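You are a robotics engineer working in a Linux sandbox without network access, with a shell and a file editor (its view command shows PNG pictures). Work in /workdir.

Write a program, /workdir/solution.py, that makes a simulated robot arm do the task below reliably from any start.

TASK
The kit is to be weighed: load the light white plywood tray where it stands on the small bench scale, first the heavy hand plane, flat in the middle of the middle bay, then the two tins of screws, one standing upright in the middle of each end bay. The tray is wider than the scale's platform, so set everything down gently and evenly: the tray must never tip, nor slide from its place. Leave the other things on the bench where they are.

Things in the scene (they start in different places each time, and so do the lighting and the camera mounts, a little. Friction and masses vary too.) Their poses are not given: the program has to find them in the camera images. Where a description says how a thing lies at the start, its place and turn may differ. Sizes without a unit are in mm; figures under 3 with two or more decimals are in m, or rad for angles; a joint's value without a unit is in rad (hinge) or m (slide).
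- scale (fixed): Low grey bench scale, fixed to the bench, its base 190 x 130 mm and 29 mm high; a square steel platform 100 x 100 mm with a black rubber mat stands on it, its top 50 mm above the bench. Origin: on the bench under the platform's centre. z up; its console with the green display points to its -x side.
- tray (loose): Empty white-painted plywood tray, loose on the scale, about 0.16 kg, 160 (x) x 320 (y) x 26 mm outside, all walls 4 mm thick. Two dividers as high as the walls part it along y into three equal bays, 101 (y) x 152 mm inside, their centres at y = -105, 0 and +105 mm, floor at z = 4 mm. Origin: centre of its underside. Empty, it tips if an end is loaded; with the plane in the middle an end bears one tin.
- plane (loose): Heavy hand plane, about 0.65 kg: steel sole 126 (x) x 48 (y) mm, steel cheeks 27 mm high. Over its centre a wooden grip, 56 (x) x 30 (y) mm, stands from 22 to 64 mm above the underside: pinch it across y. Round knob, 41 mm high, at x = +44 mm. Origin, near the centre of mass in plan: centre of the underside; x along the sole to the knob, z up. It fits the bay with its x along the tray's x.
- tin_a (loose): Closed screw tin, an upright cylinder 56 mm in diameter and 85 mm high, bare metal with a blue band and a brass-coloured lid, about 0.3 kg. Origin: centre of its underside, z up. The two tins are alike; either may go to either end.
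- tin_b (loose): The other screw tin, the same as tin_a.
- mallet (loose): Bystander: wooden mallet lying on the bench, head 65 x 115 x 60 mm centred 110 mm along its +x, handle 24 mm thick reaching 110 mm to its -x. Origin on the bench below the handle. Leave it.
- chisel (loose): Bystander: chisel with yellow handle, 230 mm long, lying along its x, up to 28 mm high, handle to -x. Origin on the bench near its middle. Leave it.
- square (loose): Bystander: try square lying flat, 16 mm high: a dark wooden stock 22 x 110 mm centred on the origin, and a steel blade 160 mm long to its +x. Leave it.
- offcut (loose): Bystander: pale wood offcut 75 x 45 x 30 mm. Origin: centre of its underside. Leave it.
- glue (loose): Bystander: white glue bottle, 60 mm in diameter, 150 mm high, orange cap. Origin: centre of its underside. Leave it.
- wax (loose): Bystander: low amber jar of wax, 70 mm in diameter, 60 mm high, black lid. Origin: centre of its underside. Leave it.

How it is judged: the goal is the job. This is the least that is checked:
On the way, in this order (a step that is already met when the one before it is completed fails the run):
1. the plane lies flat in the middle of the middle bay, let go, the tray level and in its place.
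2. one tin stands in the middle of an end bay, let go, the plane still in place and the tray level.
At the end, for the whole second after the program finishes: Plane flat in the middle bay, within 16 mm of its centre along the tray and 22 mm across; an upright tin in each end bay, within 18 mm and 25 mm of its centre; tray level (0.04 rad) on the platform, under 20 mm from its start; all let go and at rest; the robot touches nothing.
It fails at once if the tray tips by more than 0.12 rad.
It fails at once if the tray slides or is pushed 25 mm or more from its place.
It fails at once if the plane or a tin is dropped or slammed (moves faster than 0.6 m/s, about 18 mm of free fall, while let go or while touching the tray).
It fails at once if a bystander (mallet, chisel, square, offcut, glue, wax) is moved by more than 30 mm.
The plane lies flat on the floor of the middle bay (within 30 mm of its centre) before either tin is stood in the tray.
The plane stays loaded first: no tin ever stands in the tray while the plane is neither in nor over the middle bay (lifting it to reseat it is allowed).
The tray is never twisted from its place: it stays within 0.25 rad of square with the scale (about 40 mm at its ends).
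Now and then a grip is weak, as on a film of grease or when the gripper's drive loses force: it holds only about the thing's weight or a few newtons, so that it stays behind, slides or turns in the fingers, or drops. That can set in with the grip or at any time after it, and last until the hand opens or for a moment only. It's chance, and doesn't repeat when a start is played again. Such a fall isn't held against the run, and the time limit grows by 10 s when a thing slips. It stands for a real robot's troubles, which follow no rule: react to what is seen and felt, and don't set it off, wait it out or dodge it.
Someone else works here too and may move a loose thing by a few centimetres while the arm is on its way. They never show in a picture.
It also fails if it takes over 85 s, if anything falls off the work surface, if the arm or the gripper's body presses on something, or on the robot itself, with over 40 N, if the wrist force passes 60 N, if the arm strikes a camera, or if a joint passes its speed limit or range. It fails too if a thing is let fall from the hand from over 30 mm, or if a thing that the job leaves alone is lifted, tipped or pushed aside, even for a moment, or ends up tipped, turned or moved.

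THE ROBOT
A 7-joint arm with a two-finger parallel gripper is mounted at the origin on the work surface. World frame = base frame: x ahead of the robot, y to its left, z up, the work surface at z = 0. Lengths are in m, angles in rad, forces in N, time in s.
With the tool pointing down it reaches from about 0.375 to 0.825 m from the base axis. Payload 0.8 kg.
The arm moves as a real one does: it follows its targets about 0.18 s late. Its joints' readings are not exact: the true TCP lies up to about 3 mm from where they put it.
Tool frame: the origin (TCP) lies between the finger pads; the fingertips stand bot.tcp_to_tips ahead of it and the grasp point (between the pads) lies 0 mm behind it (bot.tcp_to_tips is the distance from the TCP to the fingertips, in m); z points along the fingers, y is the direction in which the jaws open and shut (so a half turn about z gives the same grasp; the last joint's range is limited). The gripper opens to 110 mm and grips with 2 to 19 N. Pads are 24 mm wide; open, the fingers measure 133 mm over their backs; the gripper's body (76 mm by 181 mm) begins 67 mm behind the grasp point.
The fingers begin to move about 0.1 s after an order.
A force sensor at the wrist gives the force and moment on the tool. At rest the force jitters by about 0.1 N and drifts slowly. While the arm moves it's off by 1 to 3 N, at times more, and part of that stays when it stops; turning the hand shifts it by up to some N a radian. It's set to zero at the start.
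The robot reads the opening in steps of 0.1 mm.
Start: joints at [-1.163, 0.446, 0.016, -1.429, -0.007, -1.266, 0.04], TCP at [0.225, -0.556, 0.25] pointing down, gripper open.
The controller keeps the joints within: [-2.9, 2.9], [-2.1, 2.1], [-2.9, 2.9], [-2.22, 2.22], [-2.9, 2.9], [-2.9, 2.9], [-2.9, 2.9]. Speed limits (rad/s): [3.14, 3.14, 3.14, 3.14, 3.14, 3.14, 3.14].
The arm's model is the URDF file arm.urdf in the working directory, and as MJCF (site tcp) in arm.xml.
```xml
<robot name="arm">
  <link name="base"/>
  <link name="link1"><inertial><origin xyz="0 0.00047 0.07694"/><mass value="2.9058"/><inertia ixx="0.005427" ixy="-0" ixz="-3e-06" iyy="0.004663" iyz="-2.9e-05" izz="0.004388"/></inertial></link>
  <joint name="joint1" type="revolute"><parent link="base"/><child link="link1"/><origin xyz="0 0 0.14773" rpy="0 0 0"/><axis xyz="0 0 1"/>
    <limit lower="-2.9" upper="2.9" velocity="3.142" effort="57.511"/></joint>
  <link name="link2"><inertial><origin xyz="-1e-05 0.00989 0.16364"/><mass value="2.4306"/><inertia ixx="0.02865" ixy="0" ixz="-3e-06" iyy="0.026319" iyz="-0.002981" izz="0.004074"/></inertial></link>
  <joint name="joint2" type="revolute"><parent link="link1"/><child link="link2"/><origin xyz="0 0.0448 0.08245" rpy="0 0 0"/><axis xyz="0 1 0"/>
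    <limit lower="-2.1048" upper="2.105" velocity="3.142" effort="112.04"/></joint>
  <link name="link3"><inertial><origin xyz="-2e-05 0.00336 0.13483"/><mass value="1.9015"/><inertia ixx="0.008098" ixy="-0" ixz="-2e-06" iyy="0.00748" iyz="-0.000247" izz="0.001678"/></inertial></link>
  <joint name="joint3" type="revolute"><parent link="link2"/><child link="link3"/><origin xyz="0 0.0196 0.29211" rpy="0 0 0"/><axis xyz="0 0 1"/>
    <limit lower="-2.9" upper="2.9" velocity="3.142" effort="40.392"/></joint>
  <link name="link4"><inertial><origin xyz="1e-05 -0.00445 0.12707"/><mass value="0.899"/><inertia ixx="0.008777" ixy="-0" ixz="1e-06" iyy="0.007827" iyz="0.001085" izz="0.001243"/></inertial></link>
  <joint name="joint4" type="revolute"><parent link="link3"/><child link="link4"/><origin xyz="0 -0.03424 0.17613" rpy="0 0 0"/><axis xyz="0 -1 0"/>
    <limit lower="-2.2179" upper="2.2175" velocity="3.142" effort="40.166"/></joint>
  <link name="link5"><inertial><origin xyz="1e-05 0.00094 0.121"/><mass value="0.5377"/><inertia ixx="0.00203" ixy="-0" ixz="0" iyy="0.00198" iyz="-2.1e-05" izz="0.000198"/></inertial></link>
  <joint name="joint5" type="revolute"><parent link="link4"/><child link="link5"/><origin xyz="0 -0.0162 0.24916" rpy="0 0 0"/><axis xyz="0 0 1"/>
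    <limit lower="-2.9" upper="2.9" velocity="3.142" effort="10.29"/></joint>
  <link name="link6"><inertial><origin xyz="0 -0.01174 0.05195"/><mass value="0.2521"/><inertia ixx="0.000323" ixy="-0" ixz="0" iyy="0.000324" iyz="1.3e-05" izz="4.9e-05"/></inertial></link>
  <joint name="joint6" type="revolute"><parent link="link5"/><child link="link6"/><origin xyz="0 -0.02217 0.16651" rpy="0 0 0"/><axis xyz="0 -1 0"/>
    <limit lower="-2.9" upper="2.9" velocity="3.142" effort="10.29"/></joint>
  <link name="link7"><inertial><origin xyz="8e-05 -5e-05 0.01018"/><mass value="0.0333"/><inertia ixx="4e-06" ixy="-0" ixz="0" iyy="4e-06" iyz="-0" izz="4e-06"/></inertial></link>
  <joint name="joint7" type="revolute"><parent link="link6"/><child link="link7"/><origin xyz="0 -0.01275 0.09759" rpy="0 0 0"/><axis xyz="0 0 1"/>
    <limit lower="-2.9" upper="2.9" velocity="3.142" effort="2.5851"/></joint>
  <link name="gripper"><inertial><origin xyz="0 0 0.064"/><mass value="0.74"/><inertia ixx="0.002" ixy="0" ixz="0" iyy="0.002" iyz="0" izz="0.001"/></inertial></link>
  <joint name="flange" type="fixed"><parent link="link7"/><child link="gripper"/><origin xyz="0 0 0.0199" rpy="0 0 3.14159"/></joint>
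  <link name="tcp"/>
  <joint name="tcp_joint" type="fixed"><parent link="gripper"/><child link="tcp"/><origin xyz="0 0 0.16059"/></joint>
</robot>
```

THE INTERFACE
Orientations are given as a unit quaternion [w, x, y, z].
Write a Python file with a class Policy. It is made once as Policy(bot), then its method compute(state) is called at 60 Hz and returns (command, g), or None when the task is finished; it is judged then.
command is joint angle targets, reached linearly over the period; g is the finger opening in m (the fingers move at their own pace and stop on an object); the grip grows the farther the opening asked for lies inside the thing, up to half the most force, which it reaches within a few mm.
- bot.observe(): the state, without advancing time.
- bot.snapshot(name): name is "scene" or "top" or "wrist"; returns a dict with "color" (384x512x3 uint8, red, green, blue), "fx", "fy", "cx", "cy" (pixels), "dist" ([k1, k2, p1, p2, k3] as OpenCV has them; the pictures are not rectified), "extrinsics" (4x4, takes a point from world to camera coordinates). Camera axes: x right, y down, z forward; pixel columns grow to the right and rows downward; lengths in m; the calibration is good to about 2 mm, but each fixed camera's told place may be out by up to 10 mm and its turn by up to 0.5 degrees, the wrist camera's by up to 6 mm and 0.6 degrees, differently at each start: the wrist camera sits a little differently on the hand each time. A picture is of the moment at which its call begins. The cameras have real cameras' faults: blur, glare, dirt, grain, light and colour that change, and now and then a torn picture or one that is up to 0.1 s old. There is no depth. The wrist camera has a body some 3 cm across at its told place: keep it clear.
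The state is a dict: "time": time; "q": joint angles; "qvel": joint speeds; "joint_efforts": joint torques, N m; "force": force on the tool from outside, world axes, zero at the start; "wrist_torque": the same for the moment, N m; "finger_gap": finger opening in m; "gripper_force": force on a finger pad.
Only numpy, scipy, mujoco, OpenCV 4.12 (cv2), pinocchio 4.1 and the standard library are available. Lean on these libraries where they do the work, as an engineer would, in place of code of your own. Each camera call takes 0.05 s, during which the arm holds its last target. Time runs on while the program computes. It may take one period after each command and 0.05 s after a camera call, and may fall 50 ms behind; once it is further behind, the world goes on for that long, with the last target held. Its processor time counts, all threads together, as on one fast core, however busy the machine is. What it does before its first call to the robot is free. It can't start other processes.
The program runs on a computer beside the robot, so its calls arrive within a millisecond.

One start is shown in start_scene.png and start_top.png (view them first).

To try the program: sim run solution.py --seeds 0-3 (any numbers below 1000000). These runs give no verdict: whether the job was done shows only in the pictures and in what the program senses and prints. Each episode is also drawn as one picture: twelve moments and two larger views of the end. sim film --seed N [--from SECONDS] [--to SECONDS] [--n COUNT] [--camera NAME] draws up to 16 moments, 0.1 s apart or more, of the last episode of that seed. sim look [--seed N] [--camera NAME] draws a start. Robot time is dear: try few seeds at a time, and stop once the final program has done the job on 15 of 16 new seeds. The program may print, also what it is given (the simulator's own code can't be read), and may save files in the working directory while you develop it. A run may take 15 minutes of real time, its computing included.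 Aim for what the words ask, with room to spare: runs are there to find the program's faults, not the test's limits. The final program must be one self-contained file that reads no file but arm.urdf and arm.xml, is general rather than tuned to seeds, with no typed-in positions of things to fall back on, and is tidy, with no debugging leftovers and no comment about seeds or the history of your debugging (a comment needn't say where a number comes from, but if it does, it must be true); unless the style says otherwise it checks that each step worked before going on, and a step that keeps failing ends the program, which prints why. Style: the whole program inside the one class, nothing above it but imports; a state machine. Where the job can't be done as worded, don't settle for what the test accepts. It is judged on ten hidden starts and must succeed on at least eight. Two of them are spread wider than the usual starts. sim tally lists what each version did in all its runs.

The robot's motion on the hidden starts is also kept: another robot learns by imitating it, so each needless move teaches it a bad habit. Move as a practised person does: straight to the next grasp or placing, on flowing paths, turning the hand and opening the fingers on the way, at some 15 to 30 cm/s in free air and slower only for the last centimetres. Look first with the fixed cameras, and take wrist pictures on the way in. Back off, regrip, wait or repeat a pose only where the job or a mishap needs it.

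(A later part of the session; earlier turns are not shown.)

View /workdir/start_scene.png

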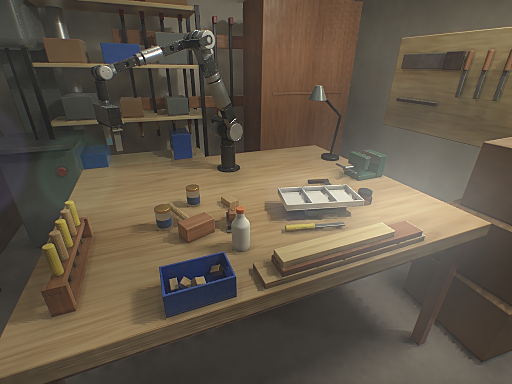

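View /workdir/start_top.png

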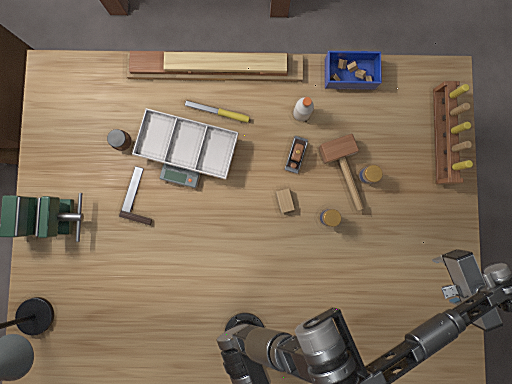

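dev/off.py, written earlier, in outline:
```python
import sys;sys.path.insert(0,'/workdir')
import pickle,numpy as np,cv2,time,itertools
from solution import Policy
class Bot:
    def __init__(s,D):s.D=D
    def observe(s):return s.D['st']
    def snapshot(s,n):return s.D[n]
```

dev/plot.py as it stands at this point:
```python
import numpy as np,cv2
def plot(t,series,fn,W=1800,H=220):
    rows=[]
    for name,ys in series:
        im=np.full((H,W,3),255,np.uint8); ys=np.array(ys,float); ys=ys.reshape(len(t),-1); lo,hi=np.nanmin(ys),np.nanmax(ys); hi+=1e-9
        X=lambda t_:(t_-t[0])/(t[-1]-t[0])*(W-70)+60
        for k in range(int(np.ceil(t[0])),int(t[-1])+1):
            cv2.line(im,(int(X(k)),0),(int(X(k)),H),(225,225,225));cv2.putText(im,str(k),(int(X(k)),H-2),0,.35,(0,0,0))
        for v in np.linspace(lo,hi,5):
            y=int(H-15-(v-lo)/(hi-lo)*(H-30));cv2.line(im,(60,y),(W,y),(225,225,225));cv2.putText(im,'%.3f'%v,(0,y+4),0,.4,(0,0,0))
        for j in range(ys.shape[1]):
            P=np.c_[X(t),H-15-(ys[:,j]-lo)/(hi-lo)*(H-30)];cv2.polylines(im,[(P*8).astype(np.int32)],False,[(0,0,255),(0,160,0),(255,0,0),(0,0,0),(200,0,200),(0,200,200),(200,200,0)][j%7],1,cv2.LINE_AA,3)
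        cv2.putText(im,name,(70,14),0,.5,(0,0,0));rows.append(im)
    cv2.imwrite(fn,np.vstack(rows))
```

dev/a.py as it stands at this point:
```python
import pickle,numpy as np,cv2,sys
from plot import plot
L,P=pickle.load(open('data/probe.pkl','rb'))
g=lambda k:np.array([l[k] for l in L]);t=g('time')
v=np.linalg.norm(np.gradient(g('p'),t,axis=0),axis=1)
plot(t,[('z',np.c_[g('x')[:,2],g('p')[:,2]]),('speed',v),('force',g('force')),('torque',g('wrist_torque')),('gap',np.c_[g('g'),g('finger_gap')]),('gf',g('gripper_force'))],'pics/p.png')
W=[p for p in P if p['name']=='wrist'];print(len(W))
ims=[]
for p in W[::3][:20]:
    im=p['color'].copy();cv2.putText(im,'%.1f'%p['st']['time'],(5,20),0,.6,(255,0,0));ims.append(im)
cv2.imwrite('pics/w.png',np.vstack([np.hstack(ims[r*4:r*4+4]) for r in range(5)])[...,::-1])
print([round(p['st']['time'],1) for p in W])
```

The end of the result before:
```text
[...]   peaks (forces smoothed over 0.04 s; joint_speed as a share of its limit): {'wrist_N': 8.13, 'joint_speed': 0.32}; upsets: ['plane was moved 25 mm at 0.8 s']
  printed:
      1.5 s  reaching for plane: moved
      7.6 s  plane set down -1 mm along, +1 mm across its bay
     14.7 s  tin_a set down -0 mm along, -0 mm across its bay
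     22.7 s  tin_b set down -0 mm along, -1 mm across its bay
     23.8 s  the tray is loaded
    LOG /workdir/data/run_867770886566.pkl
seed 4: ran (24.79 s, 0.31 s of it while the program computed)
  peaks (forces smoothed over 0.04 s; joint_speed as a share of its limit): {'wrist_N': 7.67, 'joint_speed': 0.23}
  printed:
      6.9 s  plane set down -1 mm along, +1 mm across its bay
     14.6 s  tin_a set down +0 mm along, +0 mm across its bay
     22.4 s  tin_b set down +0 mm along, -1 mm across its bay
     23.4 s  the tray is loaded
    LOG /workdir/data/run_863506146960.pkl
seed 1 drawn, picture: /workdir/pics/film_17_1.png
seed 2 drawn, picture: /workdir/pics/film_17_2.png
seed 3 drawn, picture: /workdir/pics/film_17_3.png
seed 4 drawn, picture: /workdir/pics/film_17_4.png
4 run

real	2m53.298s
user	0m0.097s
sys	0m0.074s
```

```bash
cd /workdir; cat > dev/tr.py <<'E'
import pickle,sys,numpy as np,cv2
from off import *
from plot import plot
R=pickle.load(open(f'data/r{sys.argv[1]}.pkl','rb'));t0,t1=(map(float,sys.argv[2:4]) if len(sys.argv)>2 else (0,99))
L=[l for l in R['L'] if t0<=l['time']<=t1];g=lambda k:np.array([l[k] for l in L]);t=g('time')
v=np.linalg.norm(np.gradient(g('p'),t,axis=0),axis=1)
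plot(t,[('z',np.c_[g('x')[:,2],g('p')[:,2]]),('x y yaw/5 pitch/5',g('x')[:,[0,1,3,4]]*[1,1,.2,.2]),('speed',v),('force',g('force')),('gap',np.c_[g('g'),g('finger_gap'),g('gripper_force')/100])],'pics/p.png',W=1600,H=190)
p=Policy(None)
for f in R['F']:
    if t0<=f['t']<=t1 and (len(sys.argv)>4):
        P=R['P'][f['pic']];held=P['held'] is not None and f['name']==P['thing']
        T=np.linalg.inv(f['hand'])@f['T'] if held else f['T'];c=p.coordinates(T)
        print('%.2f'%f['t'],P['state'],P['name'],f['name'],'HELD' if held else '',(c[:3]*1e3).round(1),np.degrees(c[3:]).round(1),'%.2f'%f['score'])
W=[P for P in R['P'] if P['name']=='wrist' and t0<=P['st']['time']<=t1];W=[W[i] for i in np.unique(np.linspace(0,len(W)-1,12).astype(int))];ims=[]
for P in W:
    im=cv2.resize(P['color'],(400,300),interpolation=cv2.INTER_AREA);cv2.putText(im,'%.2f %s'%(P['st']['time'],P['state']),(5,20),0,.6,(255,0,0));ims.append(im)
ims+=[ims[0]*0]*(12-len(ims))
cv2.imwrite('pics/p.png',np.vstack([cv2.imread('pics/p.png')]+[np.hstack(ims[r*4:r*4+4])[...,::-1] for r in range(3)]))
E
python dev/tr.py 1 16.5 22.5 v; cp pics/p.png pics/p1.png; python dev/tr.py 2 9.5 13 v;cp pics/p.png pics/p2.png;  python dev/tr.py 4
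```

View /workdir/pics/p1.png

View /workdir/pics/p2.png

View /workdir/pics/p.png

View /workdir/pics/film_17_1.png

```text
16.54 reach wrist tin_a  [ 544.4 -419.6    0. ] [ 0. -0.] 0.86
16.76 reach wrist tin_a  [ 543.1 -420.8    0. ] [ 0. -0.] 0.87
16.98 reach wrist tin_a  [ 543.1 -421.2    0. ] [ 0. -0.] 0.85
17.19 reach wrist tin_a  [ 542.3 -422.2    0. ] [ 0. -0.] 0.84
17.41 reach wrist tin_a  [ 541.1 -421.5    0. ] [ 0. -0.] 0.84
17.62 reach wrist tin_a  [ 541.1 -422.6    0. ] [ 0. -0.] 0.89
18.44 carry wrist tin_a HELD [ -1.4   0.  -61.7] [ 0.  -1.1] 0.88
18.44 carry wrist tray  [491.9 242.9  50. ] [33.1 -0. ] 0.00
18.66 carry wrist tin_a HELD [ -0.9   0.  -61.3] [ 0.  -1.1] 0.88
18.66 carry wrist tray  [491.9 242.9  50. ] [33.1 -0. ] 0.00
18.88 carry wrist tin_a HELD [  0.8   0.  -81.3] [ 0.  -0.6] 0.86
18.88 carry wrist tray  [491.9 242.9  50. ] [33.1 -0. ] 0.00
20.24 search wrist tin_a  [ 100. -700.    0.] [ 0. -0.] 0.00
20.24 search wrist tin_a  [ 100. -700.    0.] [ 0. -0.] 0.00
20.24 search wrist tin_a  [ 100. -700.    0.] [ 0. -0.] 0.00
20.34 search scene tin_a  [755.7 187.5   0. ] [ 0. -0.] 0.51
20.34 search scene tin_a  [754.4 155.2   0. ] [ 0. -0.] 0.39
20.34 search scene tin_a  [ 688.5 -526.6    0. ] [ 0. -0.] 0.49
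20.34 search scene tin_a  [ 738.8 -543.7    0. ] [ 0. -0.] 0.35
20.34 search scene tin_a  [635.2 209.2   0. ] [ 0. -0.] 0.13
20.34 search scene tin_a  [685.5 236.4   0. ] [ 0. -0.] 0.09
20.34 search scene tin_a  [ 553.6 -421.8    0. ] [ 0. -0.] 0.85
20.34 search scene tin_a  [ 553.6 -421.8    0. ] [ 0. -0.] 0.00
20.49 reach wrist tin_a  [ 537.  -418.8    0. ] [ 0. -0.] 0.89
20.71 reach wrist tin_a  [ 537.4 -419.2    0. ] [ 0. -0.] 0.90
20.93 reach wrist tin_a  [ 537.4 -419.2    0. ] [ 0. -0.] 0.90
21.14 reach wrist tin_a  [ 537.9 -419.2    0. ] [ 0. -0.] 0.90
21.89 carry wrist tin_a HELD [ -1.8   0.  -62.1] [ 0.  -0.6] 0.88
21.89 carry wrist tray  [491.9 242.9  50. ] [33.1 -0. ] 0.00
22.11 carry wrist tin_a HELD [ -1.5   0.  -62.1] [ 0. -1.] 0.88
22.11 carry wrist tray  [491.9 242.9  50. ] [33.1 -0. ] 0.00
22.32 carry wrist tin_a HELD [ -1.4   0.  -61.3] [ 0.  -0.6] 0.88
22.32 carry wrist tray  [491.9 242.9  50. ] [33.1 -0. ] 0.00
9.59 reach wrist tin_a  [ 643.2 -176.6    0. ] [ 0. -0.] 0.82
9.81 reach wrist tin_a  [ 642.9 -176.9    0. ] [ 0. -0.] 0.73
10.03 reach wrist tin_a  [ 643.2 -176.9    0. ] [ 0. -0.] 0.76
10.81 carry wrist tin_a HELD [ -2.5   0.  -60.3] [-0.   0.1] 0.81
10.81 carry wrist tray  [452.4  41.8  50. ] [169.9  -0. ] 0.00
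11.03 carry wrist tin_a HELD [ -2.2   0.  -60.3] [ 0.  -0.3] 0.81
11.03 carry wrist tray  [452.4  41.8  50. ] [169.9  -0. ] 0.00
11.24 carry wrist tin_a HELD [  1.7   0.  -81.4] [-0. -1.] 0.80
11.24 carry wrist tray  [452.4  41.8  50. ] [169.9  -0. ] 0.00
12.57 search wrist tin_a  [ 156. -630.    0.] [ 0. -0.] 0.00
12.57 search wrist tin_a  [ 310. -364.    0.] [ 0. -0.] 0.00
12.57 search wrist tin_a  [ 212. -532.    0.] [ 0. -0.] 0.00
12.68 search scene tin_a  [821.8 173.5   0. ] [ 0. -0.] 0.42
12.68 search scene tin_a  [849.8 159.2   0. ] [ 0. -0.] 0.20
12.68 search scene tin_a  [611.7 530.3   0. ] [ 0. -0.] 0.43
12.68 search scene tin_a  [657.4 547.    0. ] [ 0. -0.] 0.41
12.68 search scene tin_a  [ 807.7 -207.4    0. ] [ 0. -0.] 0.18
12.68 search scene tin_a  [ 771.7 -183.4    0. ] [ 0. -0.] 0.00
12.68 search scene tin_a  [ 459.3 -319.2   54. ] [ 0. -0.] 0.74
12.68 search scene tin_a  [ 458.2 -338.2   54. ] [ 0. -0.] 0.11
12.68 search scene tin_a  [ 825.1 -335.8    0. ] [ 0. -0.] 0.67
12.68 search scene tin_a  [ 796.9 -332.3    0. ] [ 0. -0.] 0.11
12.68 search scene tin_a  [ 643.8 -173.2    0. ] [ 0. -0.] 0.81
12.68 search scene tin_a  [ 617.8 -188.9    0. ] [ 0. -0.] 0.34
12.82 reach wrist tin_a  [ 638.7 -176.5    0. ] [ 0. -0.] 0.82
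```

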